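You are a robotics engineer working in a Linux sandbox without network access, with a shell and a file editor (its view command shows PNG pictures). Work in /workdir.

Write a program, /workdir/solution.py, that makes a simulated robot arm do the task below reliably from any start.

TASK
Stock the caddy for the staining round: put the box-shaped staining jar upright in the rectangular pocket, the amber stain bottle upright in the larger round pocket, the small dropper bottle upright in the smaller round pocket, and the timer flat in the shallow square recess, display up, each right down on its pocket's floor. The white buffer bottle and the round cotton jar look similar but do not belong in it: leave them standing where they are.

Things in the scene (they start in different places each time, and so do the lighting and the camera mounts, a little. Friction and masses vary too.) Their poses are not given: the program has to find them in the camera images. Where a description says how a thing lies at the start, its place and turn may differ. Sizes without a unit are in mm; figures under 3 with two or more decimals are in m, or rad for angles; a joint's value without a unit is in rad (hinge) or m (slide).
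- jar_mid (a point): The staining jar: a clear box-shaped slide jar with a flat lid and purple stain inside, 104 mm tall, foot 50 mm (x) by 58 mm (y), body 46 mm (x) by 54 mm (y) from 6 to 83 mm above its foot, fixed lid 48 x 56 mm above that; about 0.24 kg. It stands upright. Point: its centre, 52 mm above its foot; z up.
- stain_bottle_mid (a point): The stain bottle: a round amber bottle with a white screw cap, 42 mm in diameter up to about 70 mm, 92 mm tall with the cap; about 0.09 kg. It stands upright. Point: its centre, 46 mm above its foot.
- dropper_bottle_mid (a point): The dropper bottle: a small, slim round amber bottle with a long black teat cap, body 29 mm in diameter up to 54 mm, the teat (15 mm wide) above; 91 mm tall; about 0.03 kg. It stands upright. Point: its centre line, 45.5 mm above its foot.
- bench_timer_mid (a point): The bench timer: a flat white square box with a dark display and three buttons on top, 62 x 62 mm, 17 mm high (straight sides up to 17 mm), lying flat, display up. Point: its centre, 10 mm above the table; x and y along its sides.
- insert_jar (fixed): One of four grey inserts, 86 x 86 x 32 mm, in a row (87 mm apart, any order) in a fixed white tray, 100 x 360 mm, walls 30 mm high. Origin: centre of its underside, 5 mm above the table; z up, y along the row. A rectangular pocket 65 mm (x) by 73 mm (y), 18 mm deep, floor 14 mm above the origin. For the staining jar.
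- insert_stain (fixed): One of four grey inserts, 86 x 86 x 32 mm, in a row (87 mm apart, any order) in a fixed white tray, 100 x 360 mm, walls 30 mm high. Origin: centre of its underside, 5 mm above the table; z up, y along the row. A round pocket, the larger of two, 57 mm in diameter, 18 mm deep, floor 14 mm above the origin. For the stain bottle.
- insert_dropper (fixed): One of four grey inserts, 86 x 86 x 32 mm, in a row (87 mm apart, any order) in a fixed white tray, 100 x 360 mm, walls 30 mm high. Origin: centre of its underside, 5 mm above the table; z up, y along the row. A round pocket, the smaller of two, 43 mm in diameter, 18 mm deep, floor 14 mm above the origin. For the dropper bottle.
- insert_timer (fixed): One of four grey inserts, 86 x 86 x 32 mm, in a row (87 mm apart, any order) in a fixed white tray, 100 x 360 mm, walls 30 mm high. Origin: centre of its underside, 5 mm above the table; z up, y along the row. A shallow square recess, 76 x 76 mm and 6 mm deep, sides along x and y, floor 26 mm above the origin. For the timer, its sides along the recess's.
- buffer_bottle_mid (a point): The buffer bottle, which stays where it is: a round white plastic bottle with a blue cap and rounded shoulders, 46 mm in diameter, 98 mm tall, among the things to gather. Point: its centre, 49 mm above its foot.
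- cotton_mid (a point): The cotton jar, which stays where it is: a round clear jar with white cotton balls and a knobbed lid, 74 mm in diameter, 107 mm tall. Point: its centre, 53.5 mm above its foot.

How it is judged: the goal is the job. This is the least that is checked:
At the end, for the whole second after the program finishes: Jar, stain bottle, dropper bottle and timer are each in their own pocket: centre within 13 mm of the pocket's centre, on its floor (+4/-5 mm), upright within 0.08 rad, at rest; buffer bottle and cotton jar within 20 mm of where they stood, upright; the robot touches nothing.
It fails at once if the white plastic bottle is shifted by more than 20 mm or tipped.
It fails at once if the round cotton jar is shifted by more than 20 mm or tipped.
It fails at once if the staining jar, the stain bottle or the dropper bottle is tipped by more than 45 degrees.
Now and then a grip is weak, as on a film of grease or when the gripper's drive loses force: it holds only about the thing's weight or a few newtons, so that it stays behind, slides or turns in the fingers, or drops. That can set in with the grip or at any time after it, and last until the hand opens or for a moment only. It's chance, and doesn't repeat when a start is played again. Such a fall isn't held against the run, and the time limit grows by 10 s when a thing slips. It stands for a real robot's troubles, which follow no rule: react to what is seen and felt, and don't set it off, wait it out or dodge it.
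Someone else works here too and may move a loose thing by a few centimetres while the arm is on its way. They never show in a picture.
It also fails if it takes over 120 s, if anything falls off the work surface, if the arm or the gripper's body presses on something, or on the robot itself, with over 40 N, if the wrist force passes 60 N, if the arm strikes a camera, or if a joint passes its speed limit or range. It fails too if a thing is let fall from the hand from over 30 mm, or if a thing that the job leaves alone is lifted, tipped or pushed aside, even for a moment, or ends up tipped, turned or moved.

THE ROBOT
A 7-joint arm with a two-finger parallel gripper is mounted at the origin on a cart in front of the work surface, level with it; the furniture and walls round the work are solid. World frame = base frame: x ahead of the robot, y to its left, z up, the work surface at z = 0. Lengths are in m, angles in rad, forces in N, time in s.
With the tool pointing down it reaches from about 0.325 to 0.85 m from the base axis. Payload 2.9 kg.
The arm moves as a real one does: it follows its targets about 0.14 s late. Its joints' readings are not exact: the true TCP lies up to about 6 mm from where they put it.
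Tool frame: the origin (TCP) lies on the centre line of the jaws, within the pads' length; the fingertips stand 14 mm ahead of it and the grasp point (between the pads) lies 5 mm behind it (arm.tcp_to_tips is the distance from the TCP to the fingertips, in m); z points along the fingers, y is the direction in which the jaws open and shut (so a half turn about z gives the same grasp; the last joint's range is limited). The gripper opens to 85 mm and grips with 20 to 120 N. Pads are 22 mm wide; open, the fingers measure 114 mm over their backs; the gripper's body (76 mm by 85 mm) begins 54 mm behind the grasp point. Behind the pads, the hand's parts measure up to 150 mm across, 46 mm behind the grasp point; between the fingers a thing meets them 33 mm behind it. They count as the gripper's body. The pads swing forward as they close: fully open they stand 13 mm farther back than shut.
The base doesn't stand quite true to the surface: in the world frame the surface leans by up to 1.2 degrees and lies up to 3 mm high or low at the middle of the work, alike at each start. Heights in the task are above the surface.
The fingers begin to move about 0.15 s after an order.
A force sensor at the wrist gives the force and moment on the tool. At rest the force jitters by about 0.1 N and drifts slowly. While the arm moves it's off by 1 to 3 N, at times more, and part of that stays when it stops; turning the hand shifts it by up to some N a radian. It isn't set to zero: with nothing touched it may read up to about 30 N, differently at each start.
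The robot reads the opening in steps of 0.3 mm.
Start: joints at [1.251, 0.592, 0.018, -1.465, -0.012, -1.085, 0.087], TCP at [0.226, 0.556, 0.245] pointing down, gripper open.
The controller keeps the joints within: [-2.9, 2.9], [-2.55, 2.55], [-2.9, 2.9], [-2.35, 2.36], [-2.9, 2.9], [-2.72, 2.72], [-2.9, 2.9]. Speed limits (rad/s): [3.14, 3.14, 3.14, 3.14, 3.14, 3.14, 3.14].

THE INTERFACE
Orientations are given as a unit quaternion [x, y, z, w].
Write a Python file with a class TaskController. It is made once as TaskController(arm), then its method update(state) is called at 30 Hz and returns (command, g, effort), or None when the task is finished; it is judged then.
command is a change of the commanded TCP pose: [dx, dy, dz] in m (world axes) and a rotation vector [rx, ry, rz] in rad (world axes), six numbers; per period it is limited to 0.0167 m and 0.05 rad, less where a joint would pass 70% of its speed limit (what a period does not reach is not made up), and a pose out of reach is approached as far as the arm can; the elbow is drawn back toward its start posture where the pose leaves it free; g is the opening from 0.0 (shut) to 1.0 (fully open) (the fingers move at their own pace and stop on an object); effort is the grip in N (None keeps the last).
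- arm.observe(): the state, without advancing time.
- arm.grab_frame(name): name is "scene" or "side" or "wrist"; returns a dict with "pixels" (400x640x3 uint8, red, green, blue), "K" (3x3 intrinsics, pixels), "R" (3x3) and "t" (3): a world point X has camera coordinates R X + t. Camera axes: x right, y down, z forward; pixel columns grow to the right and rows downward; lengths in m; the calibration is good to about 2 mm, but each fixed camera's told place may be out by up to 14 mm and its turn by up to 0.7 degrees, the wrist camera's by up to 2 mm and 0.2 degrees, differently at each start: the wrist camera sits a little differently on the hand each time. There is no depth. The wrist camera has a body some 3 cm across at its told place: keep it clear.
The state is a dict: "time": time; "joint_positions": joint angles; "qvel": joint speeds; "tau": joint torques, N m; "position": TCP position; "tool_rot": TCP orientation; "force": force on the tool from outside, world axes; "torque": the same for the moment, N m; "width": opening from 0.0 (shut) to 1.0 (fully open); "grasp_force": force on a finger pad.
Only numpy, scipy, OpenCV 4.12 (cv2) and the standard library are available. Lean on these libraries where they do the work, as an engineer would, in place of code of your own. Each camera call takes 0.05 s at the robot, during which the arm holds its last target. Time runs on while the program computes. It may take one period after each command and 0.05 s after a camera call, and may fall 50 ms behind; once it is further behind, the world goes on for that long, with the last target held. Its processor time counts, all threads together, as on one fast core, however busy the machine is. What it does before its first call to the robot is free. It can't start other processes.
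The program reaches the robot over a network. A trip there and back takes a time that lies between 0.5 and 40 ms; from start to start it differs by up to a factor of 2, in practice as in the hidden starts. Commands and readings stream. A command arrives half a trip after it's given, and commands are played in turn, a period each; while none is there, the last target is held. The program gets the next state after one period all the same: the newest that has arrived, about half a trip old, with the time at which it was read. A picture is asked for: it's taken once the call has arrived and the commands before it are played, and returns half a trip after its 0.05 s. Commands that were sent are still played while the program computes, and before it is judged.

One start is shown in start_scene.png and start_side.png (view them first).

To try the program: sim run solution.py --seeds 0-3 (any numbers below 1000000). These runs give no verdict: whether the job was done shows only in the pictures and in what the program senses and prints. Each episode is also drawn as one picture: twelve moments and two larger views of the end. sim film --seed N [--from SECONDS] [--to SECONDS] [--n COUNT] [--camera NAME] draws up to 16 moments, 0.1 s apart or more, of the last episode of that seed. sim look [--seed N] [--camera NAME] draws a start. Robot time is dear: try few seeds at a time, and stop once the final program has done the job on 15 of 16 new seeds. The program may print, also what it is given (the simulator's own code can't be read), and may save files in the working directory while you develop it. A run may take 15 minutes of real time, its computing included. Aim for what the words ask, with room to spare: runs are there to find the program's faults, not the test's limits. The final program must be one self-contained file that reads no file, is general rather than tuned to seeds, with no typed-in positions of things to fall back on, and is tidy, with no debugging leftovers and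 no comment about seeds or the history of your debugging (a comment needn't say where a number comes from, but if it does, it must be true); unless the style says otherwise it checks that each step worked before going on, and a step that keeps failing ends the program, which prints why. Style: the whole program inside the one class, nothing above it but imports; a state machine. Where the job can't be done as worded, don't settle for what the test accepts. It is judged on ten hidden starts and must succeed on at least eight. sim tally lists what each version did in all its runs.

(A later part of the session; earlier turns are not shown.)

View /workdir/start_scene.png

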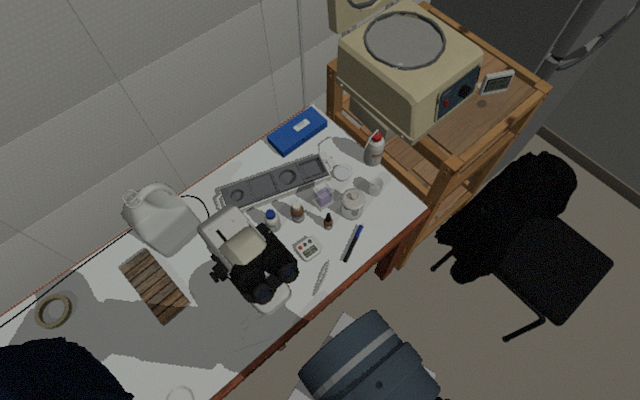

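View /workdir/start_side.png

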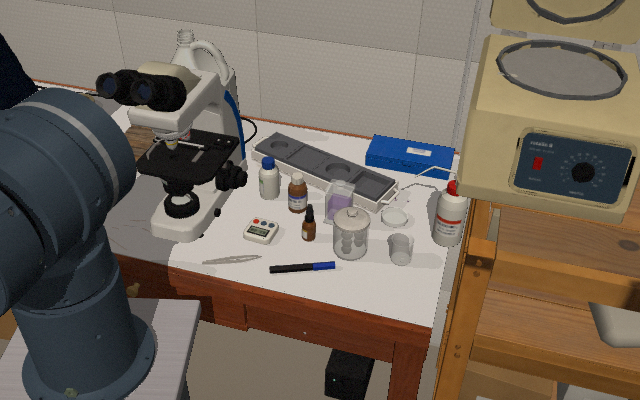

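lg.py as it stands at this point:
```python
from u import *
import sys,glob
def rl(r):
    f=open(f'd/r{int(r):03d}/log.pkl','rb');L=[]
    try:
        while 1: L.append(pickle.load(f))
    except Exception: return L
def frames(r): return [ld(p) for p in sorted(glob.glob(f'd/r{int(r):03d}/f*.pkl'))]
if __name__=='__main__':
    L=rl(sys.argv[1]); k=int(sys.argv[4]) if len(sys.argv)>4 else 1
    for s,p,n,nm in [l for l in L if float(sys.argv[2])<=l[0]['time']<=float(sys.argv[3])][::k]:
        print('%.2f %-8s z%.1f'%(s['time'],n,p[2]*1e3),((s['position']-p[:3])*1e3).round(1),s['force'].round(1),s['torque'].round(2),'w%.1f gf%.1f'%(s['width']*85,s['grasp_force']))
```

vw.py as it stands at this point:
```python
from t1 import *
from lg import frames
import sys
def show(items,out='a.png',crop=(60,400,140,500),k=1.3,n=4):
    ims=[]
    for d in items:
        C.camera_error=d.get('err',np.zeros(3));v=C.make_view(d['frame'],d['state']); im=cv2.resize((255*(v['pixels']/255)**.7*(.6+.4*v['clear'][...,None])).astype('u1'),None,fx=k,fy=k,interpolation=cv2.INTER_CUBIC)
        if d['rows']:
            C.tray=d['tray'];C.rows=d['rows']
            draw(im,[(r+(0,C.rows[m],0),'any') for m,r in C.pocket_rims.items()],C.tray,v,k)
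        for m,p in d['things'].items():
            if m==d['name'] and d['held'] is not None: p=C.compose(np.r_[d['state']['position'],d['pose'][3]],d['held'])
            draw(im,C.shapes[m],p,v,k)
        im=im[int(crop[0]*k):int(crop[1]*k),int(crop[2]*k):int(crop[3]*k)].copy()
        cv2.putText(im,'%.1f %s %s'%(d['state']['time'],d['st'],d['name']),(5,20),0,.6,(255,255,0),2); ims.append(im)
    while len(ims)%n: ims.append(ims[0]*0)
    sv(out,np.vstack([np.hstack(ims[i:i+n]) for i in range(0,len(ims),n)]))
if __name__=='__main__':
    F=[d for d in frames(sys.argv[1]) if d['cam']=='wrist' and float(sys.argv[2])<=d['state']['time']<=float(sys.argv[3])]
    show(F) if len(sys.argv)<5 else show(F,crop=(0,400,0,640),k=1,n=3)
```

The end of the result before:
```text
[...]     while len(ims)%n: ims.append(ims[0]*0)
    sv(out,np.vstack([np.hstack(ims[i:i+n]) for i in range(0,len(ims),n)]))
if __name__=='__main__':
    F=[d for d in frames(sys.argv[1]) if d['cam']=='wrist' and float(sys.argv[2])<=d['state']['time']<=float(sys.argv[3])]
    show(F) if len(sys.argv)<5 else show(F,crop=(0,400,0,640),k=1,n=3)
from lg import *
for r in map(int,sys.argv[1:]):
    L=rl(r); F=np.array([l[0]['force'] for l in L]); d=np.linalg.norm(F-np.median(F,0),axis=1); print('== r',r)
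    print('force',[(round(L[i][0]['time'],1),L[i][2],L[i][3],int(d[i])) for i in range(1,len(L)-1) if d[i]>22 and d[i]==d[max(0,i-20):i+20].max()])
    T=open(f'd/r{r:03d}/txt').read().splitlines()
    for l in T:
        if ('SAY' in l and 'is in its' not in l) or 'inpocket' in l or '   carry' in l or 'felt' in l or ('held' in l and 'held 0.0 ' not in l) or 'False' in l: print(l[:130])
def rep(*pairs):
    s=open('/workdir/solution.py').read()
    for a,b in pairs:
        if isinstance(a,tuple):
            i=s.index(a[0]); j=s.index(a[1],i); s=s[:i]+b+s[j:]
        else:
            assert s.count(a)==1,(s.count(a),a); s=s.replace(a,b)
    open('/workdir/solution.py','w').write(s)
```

```bash
cd /workdir && sed -n 300,620p solution.py
```

```bash
cd /workdir && sed -n 620,920p solution.py
```

```bash
cd /workdir && python3 lg.py 10 46.6 48.3 2; python3 lg.py 10 54.4 55.3 2; python3 lg.py 10 58.3 59.3 2; python3 vw.py 10 44 58.5
```

View /workdir/a.png

```text
        self.held = None
        if not (yield from self.move_z(self.TRAVEL_HEIGHT + 0.015, 0.18)):
            return self.fail("the hand met something while leaving the pocket")
        return "check"

    def check(self):
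        """See whether the thing stands in its pocket."""
        view = yield from self.look()
        if not self.seen_in_pocket(self.name, view):
            self.say(f"the {self.name} is not seen in its pocket")
            return "search"
        self.say(f"the {self.name} is in its pocket")
        self.todo.discard(self.name)
        return "choose"

    def set_down(self):
        """Put a thing that is badly held down on what is below it."""
        seen = self.track_held((yield from self.look())) is not None
        thing = self.compose(self.hand_pose(), self.held)
        surface = self.surface_under(thing, self.name)
        self.things[self.name] = np.r_[thing[:2], surface, thing[3]]
        if self.gap() < 0.008:
            return "search"
        standing = surface - self.held[2]
        if seen and self.pose[2] > standing + 0.012:
            yield from self.move_z(standing + 0.008, 0.06, guard=6)
            yield from self.wait(0.25)
        if self.pose[2] > standing + 0.002:
            yield from self.feel_down(standing - 0.004)
        yield from self.let_go()
        self.held = None
        return "choose" if seen and surface == self.tray[2] else "search"

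    def search(self):
        """Rise and look for the thing, on the table or on the tray."""
        name = self.name
        self.held = None
        yield from self.move_z(max(self.pose[2], self.TRAVEL_HEIGHT), 0.15, guard=25)
        between = (self.middle + self.tray[:3]) / 2
        for spot in (np.r_[self.pose[:2], 0.21, self.pose[3]],
                     np.r_[between[:2], 0.3, self.tray[3]],
                     np.r_[self.middle[:2], 0.36, self.tray[3]]):
            if not (yield from self.travel(spot)):
                return self.fail(f"the hand met something while looking for the {name}")
            view = yield from self.look()
            if self.seen_in_pocket(name, view):
                self.say(f"the {name} is in its pocket")
                self.todo.discard(name)
                return "choose"
            if self.refresh(view, name, 0.25):
                self.todo.add(name)
                return "choose"
        return self.fail(f"the {name} is not found standing upright")

    def inspect(self):
        """Look the stocked caddy over once more."""
        self.tries["inspect"] += 1
        if self.tries["inspect"] > self.MAX_TRIES:
            return self.fail("the caddy keeps failing the last look")
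        spot = self.placed(self.tray, np.array([-0.05, 0, 0.3]))
        if not (yield from self.travel(np.r_[spot, self.tray[3]])):
            return self.fail("the hand met something before the last look")
        view = yield from self.look()
        for self.name in self.GRIPS:
            if not self.seen_in_pocket(self.name, view):
                self.say(f"the last look does not show the {self.name} in its pocket")
                above = np.r_[self.pocket(self.name)[:2], 0.21, self.tray[3]]
                yield from self.travel(above)
                return "search"
        return "done"

    def done(self):
        self.say("done: all four things are seen in their pockets")
        yield from self.wait(0.1)

    def failed(self):
        self.say(f"giving up: {self.reason}")
        yield from self.wait(0.1)

    # ------------------------------------------------------------------ motion

    def wait(self, seconds):
        for _ in range(round(seconds * self.RATE)):
            yield np.zeros(6)

    @staticmethod
    def attitude(pose):
        return Rotation.from_euler("xyz", (np.pi, pose[4], pose[3]))

    @staticmethod
    def at_height(pose, z):
        return np.r_[pose[:2], z, pose[3:]]

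    def step_to(self, pose):
        turn = self.attitude(pose) * self.attitude(self.pose).inv()
        change, self.pose = pose - self.pose, pose.copy()
        return np.r_[change[:3], turn.as_rotvec()]

    def move(self, waypoints, speed, guard=12, until=None):
        """Move smoothly through waypoints. Stops and returns False if the wrist force
        changes by more than the guard or the condition `until` comes true."""
        points = np.vstack([self.pose, waypoints])
        legs = np.diff(points, axis=0)
        times = np.maximum(np.linalg.norm(legs[:, :3], axis=1) / speed,
                           np.abs(legs[:, 3:] / (1.1, 0.3)).max(1))
        times = np.r_[0, np.cumsum(times + 1e-6)] * self.RATE
        ramp = 7 if speed < 0.1 else 11 if speed < 0.3 else 17
        ticks = np.arange(1 - ramp // 2, times[-1] + ramp // 2 + 1)
        track = np.column_stack([np.interp(ticks, times, axis) for axis in points.T])
        track = uniform_filter1d(track, ramp, axis=0, mode="nearest")
        resting = force = self.state["force"]
        for pose in track:
            force = (force + self.state["force"]) / 2
            if np.linalg.norm(force - resting) > guard:
                yield from self.back_off()
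                return False
            if until is not None and until():
                return False
            yield self.step_to(pose)
        return True

    def move_z(self, z, speed, guard=12, until=None):
        return (yield from self.move([self.at_height(self.pose, z)], speed, guard, until))

    def back_off(self):
        """Take the target back to where the hand really is."""
        here = self.hand_pose()
        count = int(np.linalg.norm(here - self.pose) / 0.012) + 1
        for pose in np.linspace(self.pose, here, count + 1)[1:]:
            yield self.step_to(pose)

    def travel(self, goal):
        """Take the empty hand to a pose (upright if it gives no lean), above the things
        and round the tall obstacles."""
        goal = np.r_[goal, 0][:5]
        if self.pose[2] < self.TRAVEL_HEIGHT - 0.001:
            if not (yield from self.move_z(self.TRAVEL_HEIGHT, 0.18)):
                return False
        self.opening = self.MAX_OPENING
        parts, obstacles = self.hand_parts(self.MAX_OPENING), self.obstacles(self.things)
        return (yield from self.move(self.route(self.pose, goal, parts, obstacles)[1], 0.25))

    def feel_down(self, lowest):
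        """Lower the hand slowly until the wrist feels a support, at most to a height."""
        readings = []
        for _ in range(round((self.pose[2] - lowest) / self.TOUCH_SPEED * self.RATE) + 6):
            readings.append(self.state["force"][2])
            if readings[-1] - np.median(readings) > 3 or self.gap() < 0.008:
                yield from self.back_off()
                yield self.step_to(self.at_height(self.pose, self.pose[2] + 0.001))
                break
            drop = np.clip(self.pose[2] - lowest, 0, self.TOUCH_SPEED / self.RATE)
            yield self.step_to(self.at_height(self.pose, self.pose[2] - drop))
        yield from self.wait(0.1)

    def settle(self):
        """Wait for the hand to arrive. A large error that stays means that the controller's
        target is not where it was taken to be, and is added to the command."""
        errors = []
        for _ in range(33):
            yield np.zeros(6)
            turn = self.attitude(self.pose) * Rotation.from_quat(self.state["tool_rot"]).inv()
            errors.append(np.r_[self.pose[:3] - self.state["position"], turn.as_rotvec()])
            sizes = np.linalg.norm(np.multiply(errors[-3:], (1, 1, 1, 0.1, 0.1, 0.1)), axis=1)
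            if len(errors) >= 3 and sizes.max() < 0.0016:
                return
        if sizes.min() > 0.005 and self.pose[2] > self.TRAVEL_HEIGHT:
            for _ in range(8):
                yield np.mean(errors[-8:], axis=0) / 8

    def look(self):
        """Let the hand come to rest and take a picture with the wrist camera."""
        for tick in range(20):
            before = self.state["position"]
            yield np.zeros(6)
            if tick >= 5 and np.linalg.norm(self.state["position"] - before) < 0.0004:
                break
        return self.make_view(self.arm.grab_frame("wrist"), self.state)

    def wait_for_fingers(self):
        yield from self.wait(0.3)
        gaps = []
        while len(gaps) < 5 or (np.ptp(gaps[-5:]) > 0.0004 and len(gaps) < 60):
            gaps.append(self.gap())
            yield np.zeros(6)

    def let_go(self):
        self.opening = min(self.gap() + 0.02, self.MAX_OPENING)
        yield from self.wait_for_fingers()

    def gap(self):
        return self.state["width"] * self.MAX_OPENING

    def grip_lost(self):
        """The fingers have closed further: the thing is gone, or held by its cap only."""
        return self.gap() < self.held_gap - 0.005

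    def grip_failing(self):
        return self.grip_lost() or self.state["grasp_force"] < 0.4 * self.GRIPS[self.name][2]

    def free_below(self):
        """Whether the held thing could be set down on the table where it is going now."""
        down = self.at_height(self.pose, self.tray[2] - self.held[2])
        room = self.clearance(down[None], self.hand_parts(self.held_gap + 0.02, self.name, self.held),
                              self.obstacles(self.things, self.name, with_tray=True))
        return room[0] > 0.012 and self.relative(self.tray, down)[0] < -0.05

    def hand_pose(self):
        return np.r_[self.state["position"], self.pose[3:]]

    def tip_lead(self, gap):
        """How far the fingertips stand ahead of the TCP at an opening."""
        return self.arm.tcp_to_tips - 0.013 * (gap / self.MAX_OPENING) ** 2.4

    # ------------------------------------------------------------------ planning

    @staticmethod
    def bearing(pose):
        return np.arctan2(pose[1], pose[0])

    def compose(self, frame, pose):
        return np.r_[self.placed(frame, pose[:3]), frame[3] + pose[3]]

    def relative(self, frame, pose):
        return np.r_[self.placed((0, 0, 0, -frame[3]), pose[:3] - frame[:3]), pose[3] - frame[3]]

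    def pocket(self, name, tray=None):
        tray = self.tray if tray is None else tray
        return self.compose(tray, np.array([0, self.rows[name], self.POCKETS[name][0], 0]))

    def is_round(self, name):
        return self.BODIES[name][0] == self.BODIES[name][2]

    def grip_width(self, name, turn):
        """The thing's width between the pads of a hand turned against it by an angle."""
        return self.GRIPS[name][0][int(abs(np.cos(turn)) > 0.7)]

    def open_gap(self, name, turn):
        return min(self.grip_width(name, turn) + 0.03, self.MAX_OPENING)

    def place_pose(self):
        """The hand pose that stands the held thing in the middle of its pocket."""
        yaw, lean = self.plan[1][3:]
        offset = self.placed((0, 0, 0, yaw), self.held[:3])
        return np.r_[self.goal[:3] - offset, yaw, lean]

    def hand_parts(self, gap, name=None, held=None):
        """The hand, and a thing in it, as rounded boxes in the hand's frame: centre x, half
        sizes in x and y, corner radius, heights of underside and top, whether it leans."""
        tip, half = -self.tip_lead(gap), gap / 2
        parts = [(0, 0.011, half + 0.009, 0.001, tip, tip + 0.022, 1),      # pads
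                 (0, 0.013, half + 0.015, 0.002, tip + 0.022, 0.027, 1),    # fingers
                 (0, 0.015, half + 0.024, 0.002, 0.027, 0.04, 1),
                 (0, 0.015, 0.063 + 0.28 * half, 0.002, 0.04, 0.08, 1),     # knuckles
                 (0, 0.02, 0.05, 0.002, 0.04, 0.058, 1),
                 (0, 0.038, 0.043, 0.015, 0.058, 0.08, 1),                  # body
                 (0, 0.038, 0.043, 0.015, 0.08, 0.11, 1),
                 (0.024, 0.062, 0.02, 0.01, 0.11, 0.15, 1),                 # camera
                 (0, 0.038, 0.043, 0.015, 0.11, 0.15, 1),
                 (0, 0.042, 0.042, 0.042, 0.15, 0.22, 1),                   # last link
                 (0, 0.042, 0.042, 0.042, 0.22, 0.3, 1)]
        if held is not None:
            half_x, half_y, corner, _ = self.BODIES[name]
            if abs(np.sin(held[3])) > 0.7:
                half_x, half_y = half_y, half_x
            parts.append((held[0], half_x, half_y, corner, held[2], held[2], 0))
        return parts

    @staticmethod
    def wrist_layout(poses):
        """For hand poses, with the elbow upright: the wrist's centre, the axis along which its
        housing sticks out, the forearm's direction and the sine of the wrist's bend."""
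        shoulder, upper_arm, forearm, hand = 0.3713, 0.4755, 0.3736, 0.3451
        arm_offset, wrist_offset = 0.0273, 0.074
        yaw, lean = poses[:, 3], poses[:, 4]
        up = np.c_[np.sin(lean) * np.cos(yaw), np.sin(lean) * np.sin(yaw), np.cos(lean)]
        centre = poses[:, :3] + hand * up
        axis = np.cross((0, 0, 1), centre)
        for _ in range(6):
            axis /= np.linalg.norm(axis, axis=1, keepdims=True)
            x, y, z = (centre + wrist_offset * axis - (0, 0, shoulder)).T
            heading = np.arctan2(y, x) - arm_offset / np.hypot(x, y)
            span = np.sqrt(x * x + y * y + z * z)
            cosine = (span ** 2 + forearm ** 2 - upper_arm ** 2) / (2 * span * forearm)
            pitch = np.arcsin(z / span) - np.arccos(cosine.clip(-1, 1))
            along = np.c_[np.cos(pitch) * np.cos(heading), np.cos(pitch) * np.sin(heading), np.sin(pitch)]
            axis = np.cross(up, along)
        bend = np.linalg.norm(axis, axis=1, keepdims=True)
        return centre, axis / bend, along, bend[:, 0]

    def obstacles(self, things, but=None, with_tray=False):
        """What the robot must keep clear of, as upright cylinders (x, y, radius, top)."""
        def fence(pose, corners, spacing=0.012):
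            """A row of thin posts through (x, y, height) corners in a pose's frame."""
            tops = self.placed(pose, np.vstack([
                np.linspace(a, b, int(np.hypot(*np.subtract(b, a)[:2]) / spacing) + 2)
                for a, b in zip(corners, corners[1:])]))
            return np.c_[tops[:, :2], np.zeros(len(tops)), tops[:, 2]]

        stage = [(-0.168, 0.05, 0.18), (-0.168, 0.02, 0.18), (-0.147, 0, 0.18), (0, 0, 0.18), (0, 0.04, 0.18)]
        knob = [(-0.028, 0.014, 0.095), (-0.014, -0.006, 0.08), (0.02, -0.006, 0.08), (0.034, 0.014, 0.095)]
        skyline = [(-0.24, 0.4), (-0.11, 0.4), (-0.065, 0.355), (-0.04, 0.315), (0.03, 0.315),
                   (0.08, 0.25), (0.12, 0.12)]
        # The hand stays on its own side of the microscope, and off the wall and the shelf.
        bounds = [(0.12, 0.04, 0.12), (0.12, 0.11, 0.28), (0.335, 0.11, 0.28), (0.335, 0.11, 1),
                  (0.335, -0.42, 1), (-0.2, -0.42, 0.4)]
        posts = [fence(self.microscope, stage), fence(self.microscope, knob),
                 fence(self.microscope, bounds, 0.025)]
        posts += [fence(self.microscope, [(x, y, top) for x, top in skyline], 0.02) for y in (0.04, 0.1)]
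        if with_tray:
            posts.append(fence(self.tray, [(-0.05, 0.18, 0.032), (-0.05, -0.18, 0.032)]))
        for name, pose in things.items():
            if name == but:
                continue
            half_x, half_y, _, height = self.BODIES[name]
            if self.is_round(name):
                posts.append([(*pose[:2], half_x, pose[2] + height)])
            else:
                corners = np.array([(1, 1, 1), (-1, 1, 1), (-1, -1, 1), (1, -1, 1), (1, 1, 1)])
                posts.append(fence(pose, corners * (half_x, half_y, height), 0.015))
        return np.vstack(posts)
```

```text
        return np.vstack(posts)

    def clearance(self, poses, parts, obstacles):
        """The least distance between the obstacles and the hand, wrist or forearm, per pose."""
        def distance(xy, heading, half_x, half_y, corner, underside):
            near = obstacles[obstacles[:, 3] > underside.min() - 0.04]
            dx, dy = near[:, 0] - xy[:, :1], near[:, 1] - xy[:, 1:2]
            c, s = np.cos(heading)[:, None], np.sin(heading)[:, None]
            along = np.abs(dx * c + dy * s) - np.reshape(half_x, (-1, 1)) + corner
            across = np.abs(dy * c - dx * s) - half_y + corner
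            beside = (np.hypot(np.maximum(along, 0), np.maximum(across, 0))
                      + np.minimum(np.maximum(along, across), 0) - corner - near[:, 2])
            return np.maximum(beside, underside[:, None] - near[:, 3]).min(1, initial=0.04)

        yaw, gaps = poses[:, 3], []
        for x, half_x, half_y, corner, low, high, leans in parts:
            c, s = np.cos(poses[:, 4] * leans), np.sin(poses[:, 4] * leans)
            shift = x * c + (low + high) / 2 * s
            gaps.append(distance(poses[:, :2] + np.c_[shift * np.cos(yaw), shift * np.sin(yaw)], yaw,
                                 half_x * c + (high - low) / 2 * np.abs(s), half_y, corner,
                                 poses[:, 2] + low * c - x * s - half_x * np.abs(s)))
        centre, axis, forearm, bend = self.wrist_layout(poses)
        heading = np.arctan2(axis[:, 1], axis[:, 0])
        for out in (-0.01, 0.055, 0.118):  # widening, as the elbow's sway swings the housing
            spot = centre + out * axis
            gaps.append(distance(spot, heading, 0.033, 0.05 + 0.2 * abs(out), 0, spot[:, 2] - 0.052))
        for up in (0.08, 0.16):
            spot = centre + 0.074 * axis - up * forearm
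            gaps.append(distance(spot, heading, 0.06, 0.06, 0.06, spot[:, 2] - 0.055))
        # A lean must not straighten the wrist into its singularity.
        gaps.append(np.where(np.abs(poses[:, 4]) > 0.03, 0.2 * (bend - 0.25), 1))
        return np.min(gaps, axis=0)

    def plan_move(self, name, things, now):
        """The best way to take a thing and set it in its pocket, from a hand pose.
        Returns (clearance, merit, hand pose at the pick, hand pose at the pocket)."""
        thing, pocket = things[name], self.pocket(name)
        at_pick = self.obstacles(things, name, with_tray=thing[2] < self.tray[2] + 0.01)
        at_pocket = self.obstacles(things, name)
        if self.is_round(name):
            yaws = self.tray[3] + np.radians(np.arange(-180, 180, 15))
            holds = [(yaws, yaws, 0)]
        else:
            yaws = np.arange(-8, 9) * (np.pi if name == "jar" else np.pi / 2)
            holds = [(thing[3] + turn + yaws, pocket[3] + turn + yaws, turn)
                     for turn in ((0, np.pi / 2) if name == "jar" else (0,))]

        def best(lean, shift):
            options = []
            for pick_yaws, place_yaws, turn in holds:
                width = self.grip_width(name, turn)
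                rise = self.GRIPS[name][1] + self.tip_lead(width) * np.cos(lean) + 0.011 * abs(lean)
                picks, places = (
                    np.array([(at[0] + shift * np.cos(yaw), at[1] + shift * np.sin(yaw), at[2] + rise, yaw, lean)
                              for yaw in turns if abs(yaw - self.bearing(at)) < self.WRIST_RANGE])
                    for at, turns in ((thing, pick_yaws), (pocket, place_yaws)))
                first = self.clearance(picks, self.hand_parts(self.open_gap(name, turn)), at_pick)[:, None]
                last = self.clearance(places, self.hand_parts(width + 0.02), at_pocket)
                room = np.minimum(first, last)
                merit = (np.minimum(room, 0.012) + 0.3 * (np.minimum(first, 0.03) + np.minimum(last, 0.03))
                         - 0.002 * np.abs(picks[:, 3:4] - places[:, 3])
                         - 0.0015 * np.abs(picks[:, 3:4] - now[3])
                         - 0.02 * abs(lean) - 0.01 * abs(lean - now[4]) - 0.4 * abs(shift))
                i, j = np.unravel_index(merit.argmax(), merit.shape)
                options.append((room[i, j], merit[i, j], picks[i], places[j]))
            return max(options, key=lambda option: option[1])

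        options = [best(0, 0)]
        if options[0][0] < 0.012:
            options += [best(side * lean, side * shift) for lean, shift in self.STANCES
                        for side in (1, -1) if name == "timer" or not shift]
        return max(options, key=lambda option: option[1])

    def best_order(self):
        """The order of the remaining things with the most room and the lowest carries."""
        merits = {}

        def merit(name, before):
            if (name, before) not in merits:
                things = {**self.things, **{other: self.pocket(other) for other in before}}
                _, value, pick, place = self.plan_move(name, things, np.r_[self.tray, 0])
                held = self.relative(pick, things[name])
                path = np.linspace(pick, place, 15)
                path[:, 2] = self.tray[2] + self.CARRY_HEIGHTS[0] - held[2]
                room = self.clearance(path, self.hand_parts(0.05, name, held),
                                      self.obstacles(things, name)).min()
                merits[name, before] = value + 0.15 * min(room, 0.015)
            return merits[name, before]

        return max(itertools.permutations(sorted(self.todo)), key=lambda order: sum(
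            merit(name, frozenset(order[:i])) for i, name in enumerate(order)))

    def route(self, start, goal, parts, obstacles):
        """A short way between two poses, straight or by one corner.
        Returns (clearance it falls short by, waypoints)."""
        ends = self.clearance(np.array([start, goal]), parts, obstacles)
        wanted = np.full(24, 0.018)
        wanted[:12] = np.minimum(0.018, np.linspace(ends[0], ends[0] + 0.012, 12) - 0.002)
        wanted[12:] = np.minimum(0.018, np.linspace(ends[1] + 0.012, ends[1], 12) - 0.002)
        middle = (start + goal) / 2
        corners = [np.r_[middle[:3] + shift, stance[3:]] for stance in (middle, start, goal)
                   for shift in self.shift_grid(0.08, 0.04)]
        weights = (1, 1, 1, 0.1, 0.1)
        corners.sort(key=lambda via: np.linalg.norm((via - start) * weights)
                     + np.linalg.norm((goal - via) * weights))
        best = (np.inf, None)
        for via in corners:
            path = np.vstack([np.linspace(start, via, 12), np.linspace(via, goal, 12)])
            lack = max((wanted - self.clearance(path, parts, obstacles)).max(), -ends.min(), 0)
            if lack < best[0] and np.hypot(*via[:2]) > self.REACH[0] + 0.02:
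                best = (lack, [via, goal])
                if lack <= max(-ends.min(), 0):
                    break
        return best

    def plan_carry(self, place):
        """The lowest free way to the pocket. Returns (TCP height, waypoints)."""
        parts = self.hand_parts(self.held_gap, self.name, self.held)
        obstacles = self.obstacles(self.things, self.name)
        options = []
        for height in self.CARRY_HEIGHTS:
            z = self.tray[2] + height - self.held[2]
            lack, path = self.route(self.at_height(self.pose, z), self.at_height(place, z),
                                    parts, obstacles)
            options.append((lack, z, path))
            if lack == 0:
                break
        return min(options, key=lambda option: option[0])[1:]

    # ------------------------------------------------------------------ shapes

    @staticmethod
    def lathe(*rings, at=(0, 0)):
        """Vertices (m) of a round solid, from (radius, height) rings in mm."""
        a = np.linspace(0, 2 * np.pi, 32, endpoint=False)
        return np.vstack([np.c_[at[0] + r * np.cos(a), at[1] + r * np.sin(a), np.full(32, z)]
                          for r, z in rings]) / 1000

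    @staticmethod
    def block(sx, sy, *heights, at=(0, 0)):
        """Vertices (m) of a box, or of a flat rectangle, from sizes in mm."""
        return np.array([(at[0] + i * sx / 2, at[1] + j * sy / 2, z)
                         for i in (-1, 1) for j in (-1, 1) for z in heights]) / 1000

    def build_shapes(self):
        """What each thing looks like: convex parts, upper ones first, each with the
        colour channel that is higher inside its outline ("any": either way; None: the part
        only hides what is below it)."""
        lathe, block = self.lathe, self.block
        stage = np.array([(-168, 40), (-168, 20), (-147, 0), (0, 0), (0, 40)]) / 1000
        knob = lathe((16, -6), (16, 10))[:, (0, 2, 1)] + (0.003, 0, 0.06)
        self.shapes = {
            "jar": [(block(35, 43.4, 11, 57.5), "purple")],
            "stain": [(lathe((13.2, 76), (13.2, 92)), "unamber"),
                      (lathe((20.8, 1), (20.8, 60), (16.6, 74)), "amber")],
            "dropper": [(lathe((9.1, 57.4), (9.1, 64), (4.8, 92)), "dark"),
                        (lathe((12.5, 7), (14, 44), (10.8, 57.5)), "amber")],
            "timer": [(lathe((6.3, 20), at=(18, -16)), "red"),
                      (lathe((6.3, 20), at=(0, -16)), "dark"),
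                      (lathe((6.3, 20), at=(-18, -16)), "dark"),
                      (block(43.5, 21.5, 19, at=(0, 11)), "dark")],
            "buffer": [(lathe((14.2, 82), (14.2, 98)), "blue")],
            "cotton": [(lathe((8, 106)), "any"), (lathe((37.5, 88)), "any")],
            "wash": [(lathe((15, 145), (15, 165)), "red")],
            "fingertips": [(np.array([(10.5, 42.5, 0), (10.5, 49.5, 0), (4.5, 55.3, 0),
                                      (-10, 55.3, 0), (-10, 42.5, 0)]) * (1, side, 1) / 1000, "dark")
                           for side in (1, -1)],
            "tray": [(block(88.5, 346.5, 37), "dark")],
            "microscope": [(block(260, 100, 160, at=(-80, 83)), None),
                           (np.c_[stage, np.full(5, self.STAGE_HEIGHT)], "black"), (knob, "black")],
        }
        self.pocket_rims = {"jar": block(65, 73, 37), "stain": lathe((28.5, 37)),
                            "dropper": lathe((21.5, 37)), "timer": block(76, 76, 37)}

    # ------------------------------------------------------------------ vision

    def make_view(self, frame, state=None):
        """Add white-balanced colour channels to a frame and, for the wrist camera,
        a mask of what the fingers leave visible."""
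        rgb = cv2.GaussianBlur(frame["pixels"].astype(np.float32), (0, 0), 0.7)
        sample = rgb[::8, ::8].reshape(-1, 3)
        level = sample.sum(1)
        rgb /= np.median(sample[level >= np.percentile(level, 70)], axis=0) + 1
        r, g, b = cv2.split(cv2.log(rgb + 0.04))
        t = frame["t"]
        if state is not None:
            t = t + frame["R"] @ self.hand_axes(state) @ self.camera_error
        view = dict(frame, shot=(frame, state), t=t, eye=-frame["R"].T @ t, rgb=rgb, amber=r - b, unamber=b - r,
                    blue=b - r, red=r - g, dark=-g, hollow=-g, any=-g, black=np.clip(-g, 0.5, 1.8) / 3,
                    purple=3 * np.minimum(r + b - 2 * g, 4 * (r - g) + 0.1).clip(0, 0.25)
                    * (g > -1.6) * (r - b < 0.3))
        clear = np.zeros(g.shape, np.uint8)
        clear[3:-3, 3:-3] = 1
        if state is not None:
            gap = state["width"] * self.MAX_OPENING
            half, tip = gap / 2 - 0.001, self.tip_lead(gap) + 0.001
            tool = Rotation.from_quat(state["tool_rot"])
            for side in (1, -1):
                finger = np.array([(0.013, half, tip), (0.013, half + 0.011, tip),
                                   (-0.013, half, tip), (-0.013, half, -0.05),
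                                   (0.016, half + 0.026, -0.025), (0.016, 0.08, -0.05),
                                   (-0.013, 0.1, -0.05)]) * (1, side, 1)
                uv = self.project(view, state["position"] + tool.apply(finger))
                cv2.fillConvexPoly(clear, cv2.convexHull(uv.astype(np.int32)), 0)
            clear[-50:] = 0
        view["clear"] = clear
        return view

    @staticmethod
    def project(view, points):
        p = (points @ view["R"].T + view["t"]) @ view["K"].T
        return p[..., :2] / np.maximum(p[..., 2:], 1e-3)

    @staticmethod
    def unproject(view, uv, z):
        ray = view["R"].T @ np.linalg.solve(view["K"], [uv[0], uv[1], 1.0])
        return view["eye"] + ray * (z - view["eye"][2]) / ray[2]

    @staticmethod
    def sample(image, uv):
        """The image at an (n, m, 2) array of pixel positions; zero outside it."""
        return cv2.remap(image, uv.astype(np.float32), None, cv2.INTER_LINEAR)

    @staticmethod
    def placed(pose, points):
        """World coordinates of a thing's own points; pose is (x, y, z of its foot, yaw)."""
        c, s = np.cos(pose[3]), np.sin(pose[3])
        return points @ np.array([[c, s, 0], [-s, c, 0], [0, 0, 1]]) + pose[:3]

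    def outline(self, shape, pose, view, everywhere=False):
        """Yield, per part, the own points on its visible outline, their outward
        normals in the image and the part's channel."""
        above = []
        for vertices, channel in shape:
            uv = self.project(view, self.placed(pose, vertices)).astype(np.float32)
            ring = cv2.convexHull(uv, returnPoints=False).ravel()
            ring = np.append(ring, ring[0])
            above.append(uv[ring])
            if channel is None:
                continue
            step = np.diff(uv[ring], axis=0)
            length = np.linalg.norm(step, axis=1) + 1e-6
            run = np.r_[0, np.cumsum(length)]
            count = int(np.clip(run[-1] / 3, 12, 90))
            at = (np.arange(count) + 0.5) * run[-1] / count
            edge = np.searchsorted(run, at) - 1
            share = ((at - run[edge]) / length[edge])[:, None]
            points = vertices[ring[edge]] * (1 - share) + vertices[ring[edge + 1]] * share
            normals = step[edge][:, ::-1] * (1, -1) / length[edge, None]
            pixels = self.project(view, self.placed(pose, points))
            keep = (self.sample(view["clear"], pixels[None])[0] > 0) | everywhere
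            for hull in above[:-1]:
                keep &= [cv2.pointPolygonTest(hull, tuple(p), True) < -1.5 for p in pixels]
            if channel == "unamber":  # a white cap shows only against its own bottle
                body = self.project(view, self.placed(pose, shape[-1][0])).astype(np.float32)
                body = cv2.convexHull(body)
                keep &= [cv2.pointPolygonTest(body, tuple(p), True) > 2 for p in pixels]
            if keep.any():
                yield points[keep], normals[keep], channel

    def edge_strength(self, view, channel, uv, normals):
        """0..1: how clearly the channel steps down across the outline at uv."""
        image = view[channel]
        step = self.sample(image, uv - 1.2 * normals) - self.sample(image, uv + 1.2 * normals)
        if channel == "any":
            return np.minimum(np.abs(step) / 0.05, 1)
        return np.clip(step / (0.05 if channel == "hollow" else 0.13), 0, 1)

    def shift_scores(self, shape, pose, view, shifts, everywhere=False):
        """Mean edge strength along the outline for each shift of the pose."""
        total, count = np.zeros(len(shifts)), 0
        for points, normals, channel in self.outline(shape, pose, view, everywhere):
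            uv = self.project(view, self.placed(pose, points) + shifts[:, None])
            strength = self.edge_strength(view, channel, uv, normals)
            total += (strength * self.sample(view["clear"], uv)).sum(1)
            count += len(points)
        return total / max(count, 20)

    @staticmethod
    def shift_grid(reach, step):
        x, y = np.meshgrid(*[np.arange(-reach, reach + step / 2, step)] * 2)
        return np.c_[x.ravel(), y.ravel(), np.zeros(x.size)]

    def search_grid(self, shape, poses, view, reach, step):
        """The best of some poses, each shifted over a grid. Returns (pose, score)."""
        shifts = self.shift_grid(reach, step)
        scores = np.array([self.shift_scores(shape, pose, view, shifts) for pose in poses])
        i, j = np.unravel_index(scores.argmax(), scores.shape)
        return poses[i] + np.r_[shifts[j], 0], scores[i, j]

    def match_edges(self, shape, pose, view, reach):
        """Look along each outline normal for the edge. Returns own points, normals,
        the edge pixels found for them and the number of points tried."""
        offsets = np.arange(-reach, reach + 0.1, 0.25)
        found, tried = [(np.zeros((0, 3)), np.zeros((0, 2)), np.zeros((0, 2)))], 0
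        for points, normals, channel in self.outline(shape, pose, view):
            base, n = self.project(view, self.placed(pose, points)), normals[:, None]
            uv = base[:, None] + offsets[:, None] * n
            strength = self.edge_strength(view, channel, uv, n)
            contrast = np.linalg.norm(self.sample(view["rgb"], uv - n)
                                      - self.sample(view["rgb"], uv + n), axis=2)
```

```text
46.62 grasp    z78.1 [ 0.2 -0.1  9.4] [ 2.8  1.4 -8. ] [ 0.09 -0.    0.02] w84.9 gf0.0
46.68 grasp    z76.4 [ 0.1 -0.1  7.1] [ 1.9  2.2 -8.3] [0.09 0.   0.03] w84.9 gf0.0
46.75 grasp    z75.8 [-0.   0.1  4.1] [ 1.7  2.3 -7.7] [0.09 0.   0.03] w84.9 gf0.0
46.82 grasp    z75.8 [-0.2  0.3  1.4] [ 1.7  1.9 -8.1] [ 0.09 -0.    0.03] w84.9 gf0.0
46.88 grasp    z75.8 [-0.3  0.3 -0. ] [ 2.5  2.5 -8.2] [ 0.1  -0.    0.03] w84.9 gf0.0
46.95 grasp    z75.8 [-0.4  0.4 -0.4] [ 2.3  2.1 -8.2] [ 0.1  -0.    0.03] w84.9 gf0.0
47.02 grasp    z75.8 [-0.4  0.3 -0.2] [ 2.1  1.9 -7.8] [0.09 0.   0.02] w84.9 gf0.0
47.08 grasp    z75.8 [-0.5  0.5 -0.1] [ 2.1  1.9 -7.7] [ 0.09 -0.    0.03] w81.6 gf0.0
47.15 grasp    z75.8 [-0.6  0.6 -0.1] [ 2.2  2.  -7.8] [0.1  0.   0.03] w72.8 gf0.0
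47.22 grasp    z75.8 [-0.7  0.7  0. ] [ 2.5  2.1 -8. ] [0.1  0.01 0.03] w63.5 gf0.0
47.28 grasp    z75.8 [-0.8  0.7  0.2] [ 2.8  6.2 31.7] [ 0.63 -0.42  0.03] w54.1 gf47.1
47.35 grasp    z75.8 [-0.8  0.6  0.4] [ 4.5  2.9 12.1] [ 0.39 -0.44  0.02] w53.8 gf54.6
47.42 grasp    z75.8 [-0.8  0.6  0.5] [ 3.   1.5 -4.4] [-0.   -0.09  0.03] w53.8 gf53.2
47.48 grasp    z76.3 [-0.9  0.6 -0.1] [3.6 2.1 2.7] [ 0.16 -0.26  0.03] w53.8 gf53.7
47.55 grasp    z76.3 [-0.9  0.6 -0.1] [4.4 2.4 6.8] [ 0.21 -0.37  0.02] w53.8 gf54.1
47.62 grasp    z76.3 [-0.9  0.6 -0.1] [4.9 1.  3.8] [-0.02 -0.47  0.01] w53.8 gf53.8
47.68 lift     z76.7 [-1.   0.7 -0.4] [4.6 0.8 2.7] [-0.11 -0.43  0.03] w53.8 gf53.7
48.07 lift     z78.5 [-1.4  1.  -2.2] [ 4.   0.6 -0.9] [-0.14 -0.3   0.02] w53.8 gf53.5
48.13 lift     z81.2 [-1.5  1.  -5. ] [ 4.1  0.9 -0.7] [-0.06 -0.31  0.02] w53.8 gf53.5
48.20 lift     z83.9 [-1.9  1.1 -7.7] [ 4.1  1.5 -2. ] [ 0.05 -0.34  0.03] w53.8 gf53.4
48.27 lift     z86.7 [ -2.2   1.3 -10.4] [ 2.8  1.4 -5.3] [-0.01 -0.24  0.02] w53.8 gf53.2
54.40 place    z111.7 [-1.4  1.4  1.1] [ 4.1  3.2 -9.7] [ 0.04 -0.06  0.  ] w53.8 gf52.9
54.47 place    z110.7 [-1.5  1.5  1.1] [  3.8   3.2 -10.1] [ 0.04 -0.06 -0.  ] w53.8 gf52.9
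54.53 place    z109.8 [-1.6  1.5  1.1] [ 3.9  3.4 -9.8] [ 0.04 -0.06  0.  ] w53.8 gf52.9
54.60 place    z108.9 [-1.7  1.6  1.1] [ 3.8  2.7 -9.8] [ 0.04 -0.04 -0.  ] w53.8 gf52.9
54.67 place    z107.9 [-1.2  1.2  1.4] [ 3.3  3.2 -9.9] [ 0.03 -0.07 -0.  ] w53.8 gf52.9
54.73 place    z107.0 [-0.5  0.5  2. ] [ 3.5  3.1 -9.6] [ 0.03 -0.06  0.  ] w53.8 gf52.9
54.80 place    z106.1 [-0.3  0.2  2.2] [ 3.9  2.7 -9.7] [ 0.03 -0.06 -0.  ] w53.8 gf52.9
54.87 place    z105.1 [-0.2  0.2  2.3] [ 3.7  2.9 -9.7] [ 0.04 -0.05  0.  ] w53.8 gf52.9
54.93 place    z104.2 [-0.2  0.2  2.3] [  4.1   3.1 -10.1] [ 0.04 -0.05 -0.  ] w53.8 gf52.9
55.00 place    z107.1 [ 0.2 -0.2 -1.1] [ 4.4  3.8 -4. ] [ 0.21 -0.11 -0.01] w53.8 gf53.3
55.07 place    z107.1 [ 0.6 -0.4 -1.2] [4.1 4.3 0. ] [ 0.31  0.07 -0.02] w53.8 gf53.6
55.13 place    z107.1 [ 0.6 -0.4 -1.2] [ 3.7  3.7 -4.7] [ 0.25  0.13 -0.02] w53.8 gf53.2
55.20 place    z107.1 [ 0.5 -0.4 -1.1] [ 3.4  3.7 -6.1] [ 0.18  0.19 -0.02] w53.8 gf53.1
55.27 place    z107.1 [ 0.5 -0.5 -1. ] [ 3.4  3.2 -7.2] [ 0.12  0.14 -0.01] w53.8 gf53.0
58.30 place    z107.2 [ 0.5 -0.3 -1.2] [6.2 2.8 4.8] [ 0.06 -0.37 -0.03] w53.8 gf53.9
58.37 place    z107.2 [ 0.4 -0.3 -1.2] [6.6 3.4 4.7] [ 0.21 -0.45 -0.02] w53.8 gf53.9
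58.43 realign  z107.6 [ 0.4 -0.3 -1.6] [6.5 3.  4.7] [ 0.1  -0.38 -0.03] w53.8 gf53.9
58.57 realign  z109.5 [ 0.4 -0.2 -3.5] [6.4 3.2 4.5] [ 0.11 -0.38 -0.04] w53.8 gf53.9
58.63 realign  z112.9 [ 0.5 -0.3 -6.9] [5.5 3.8 2. ] [ 0.25 -0.25 -0.02] w53.8 gf53.7
58.70 realign  z117.9 [  0.6  -0.4 -11.9] [ 4.8  4.1 -0.3] [ 0.31 -0.09 -0.02] w53.8 gf53.5
58.77 realign  z122.5 [ -0.    0.  -16.3] [ 4.9  1.7 -2. ] [-0.18 -0.14 -0.  ] w53.8 gf53.4
58.83 realign  z125.5 [ -1.6   1.4 -19.3] [ 4.7  2.4 -7.1] [-0.09 -0.07  0.01] w53.8 gf53.1
58.90 realign  z106.4 [-1.   1.   0.9] [  3.7   4.  -11.2] [ 0.12  0.03 -0.01] w53.8 gf52.9
58.97 place    z106.4 [-0.4  0.2  6. ] [ 2.9  3.  -9. ] [ 0.07 -0.02 -0.  ] w53.8 gf52.9
59.03 place    z106.4 [ 0.4 -1.3  8.3] [ 3.2  2.4 -7.1] [-0.03  0.01 -0.  ] w53.8 gf52.9
59.10 place    z106.4 [ 1.6 -1.3  4.8] [  4.3   2.4 -11.2] [ 0.   -0.12 -0.  ] w53.8 gf52.9
59.17 place    z106.4 [ 2.1 -1.4  4.5] [ 4.1  2.8 -9.6] [ 0.05 -0.06 -0.  ] w53.8 gf52.9
59.30 place    z107.7 [ 1.  -0.9  1.9] [  3.8   3.6 -10.6] [ 0.07 -0.02  0.  ] w53.8 gf52.9
```

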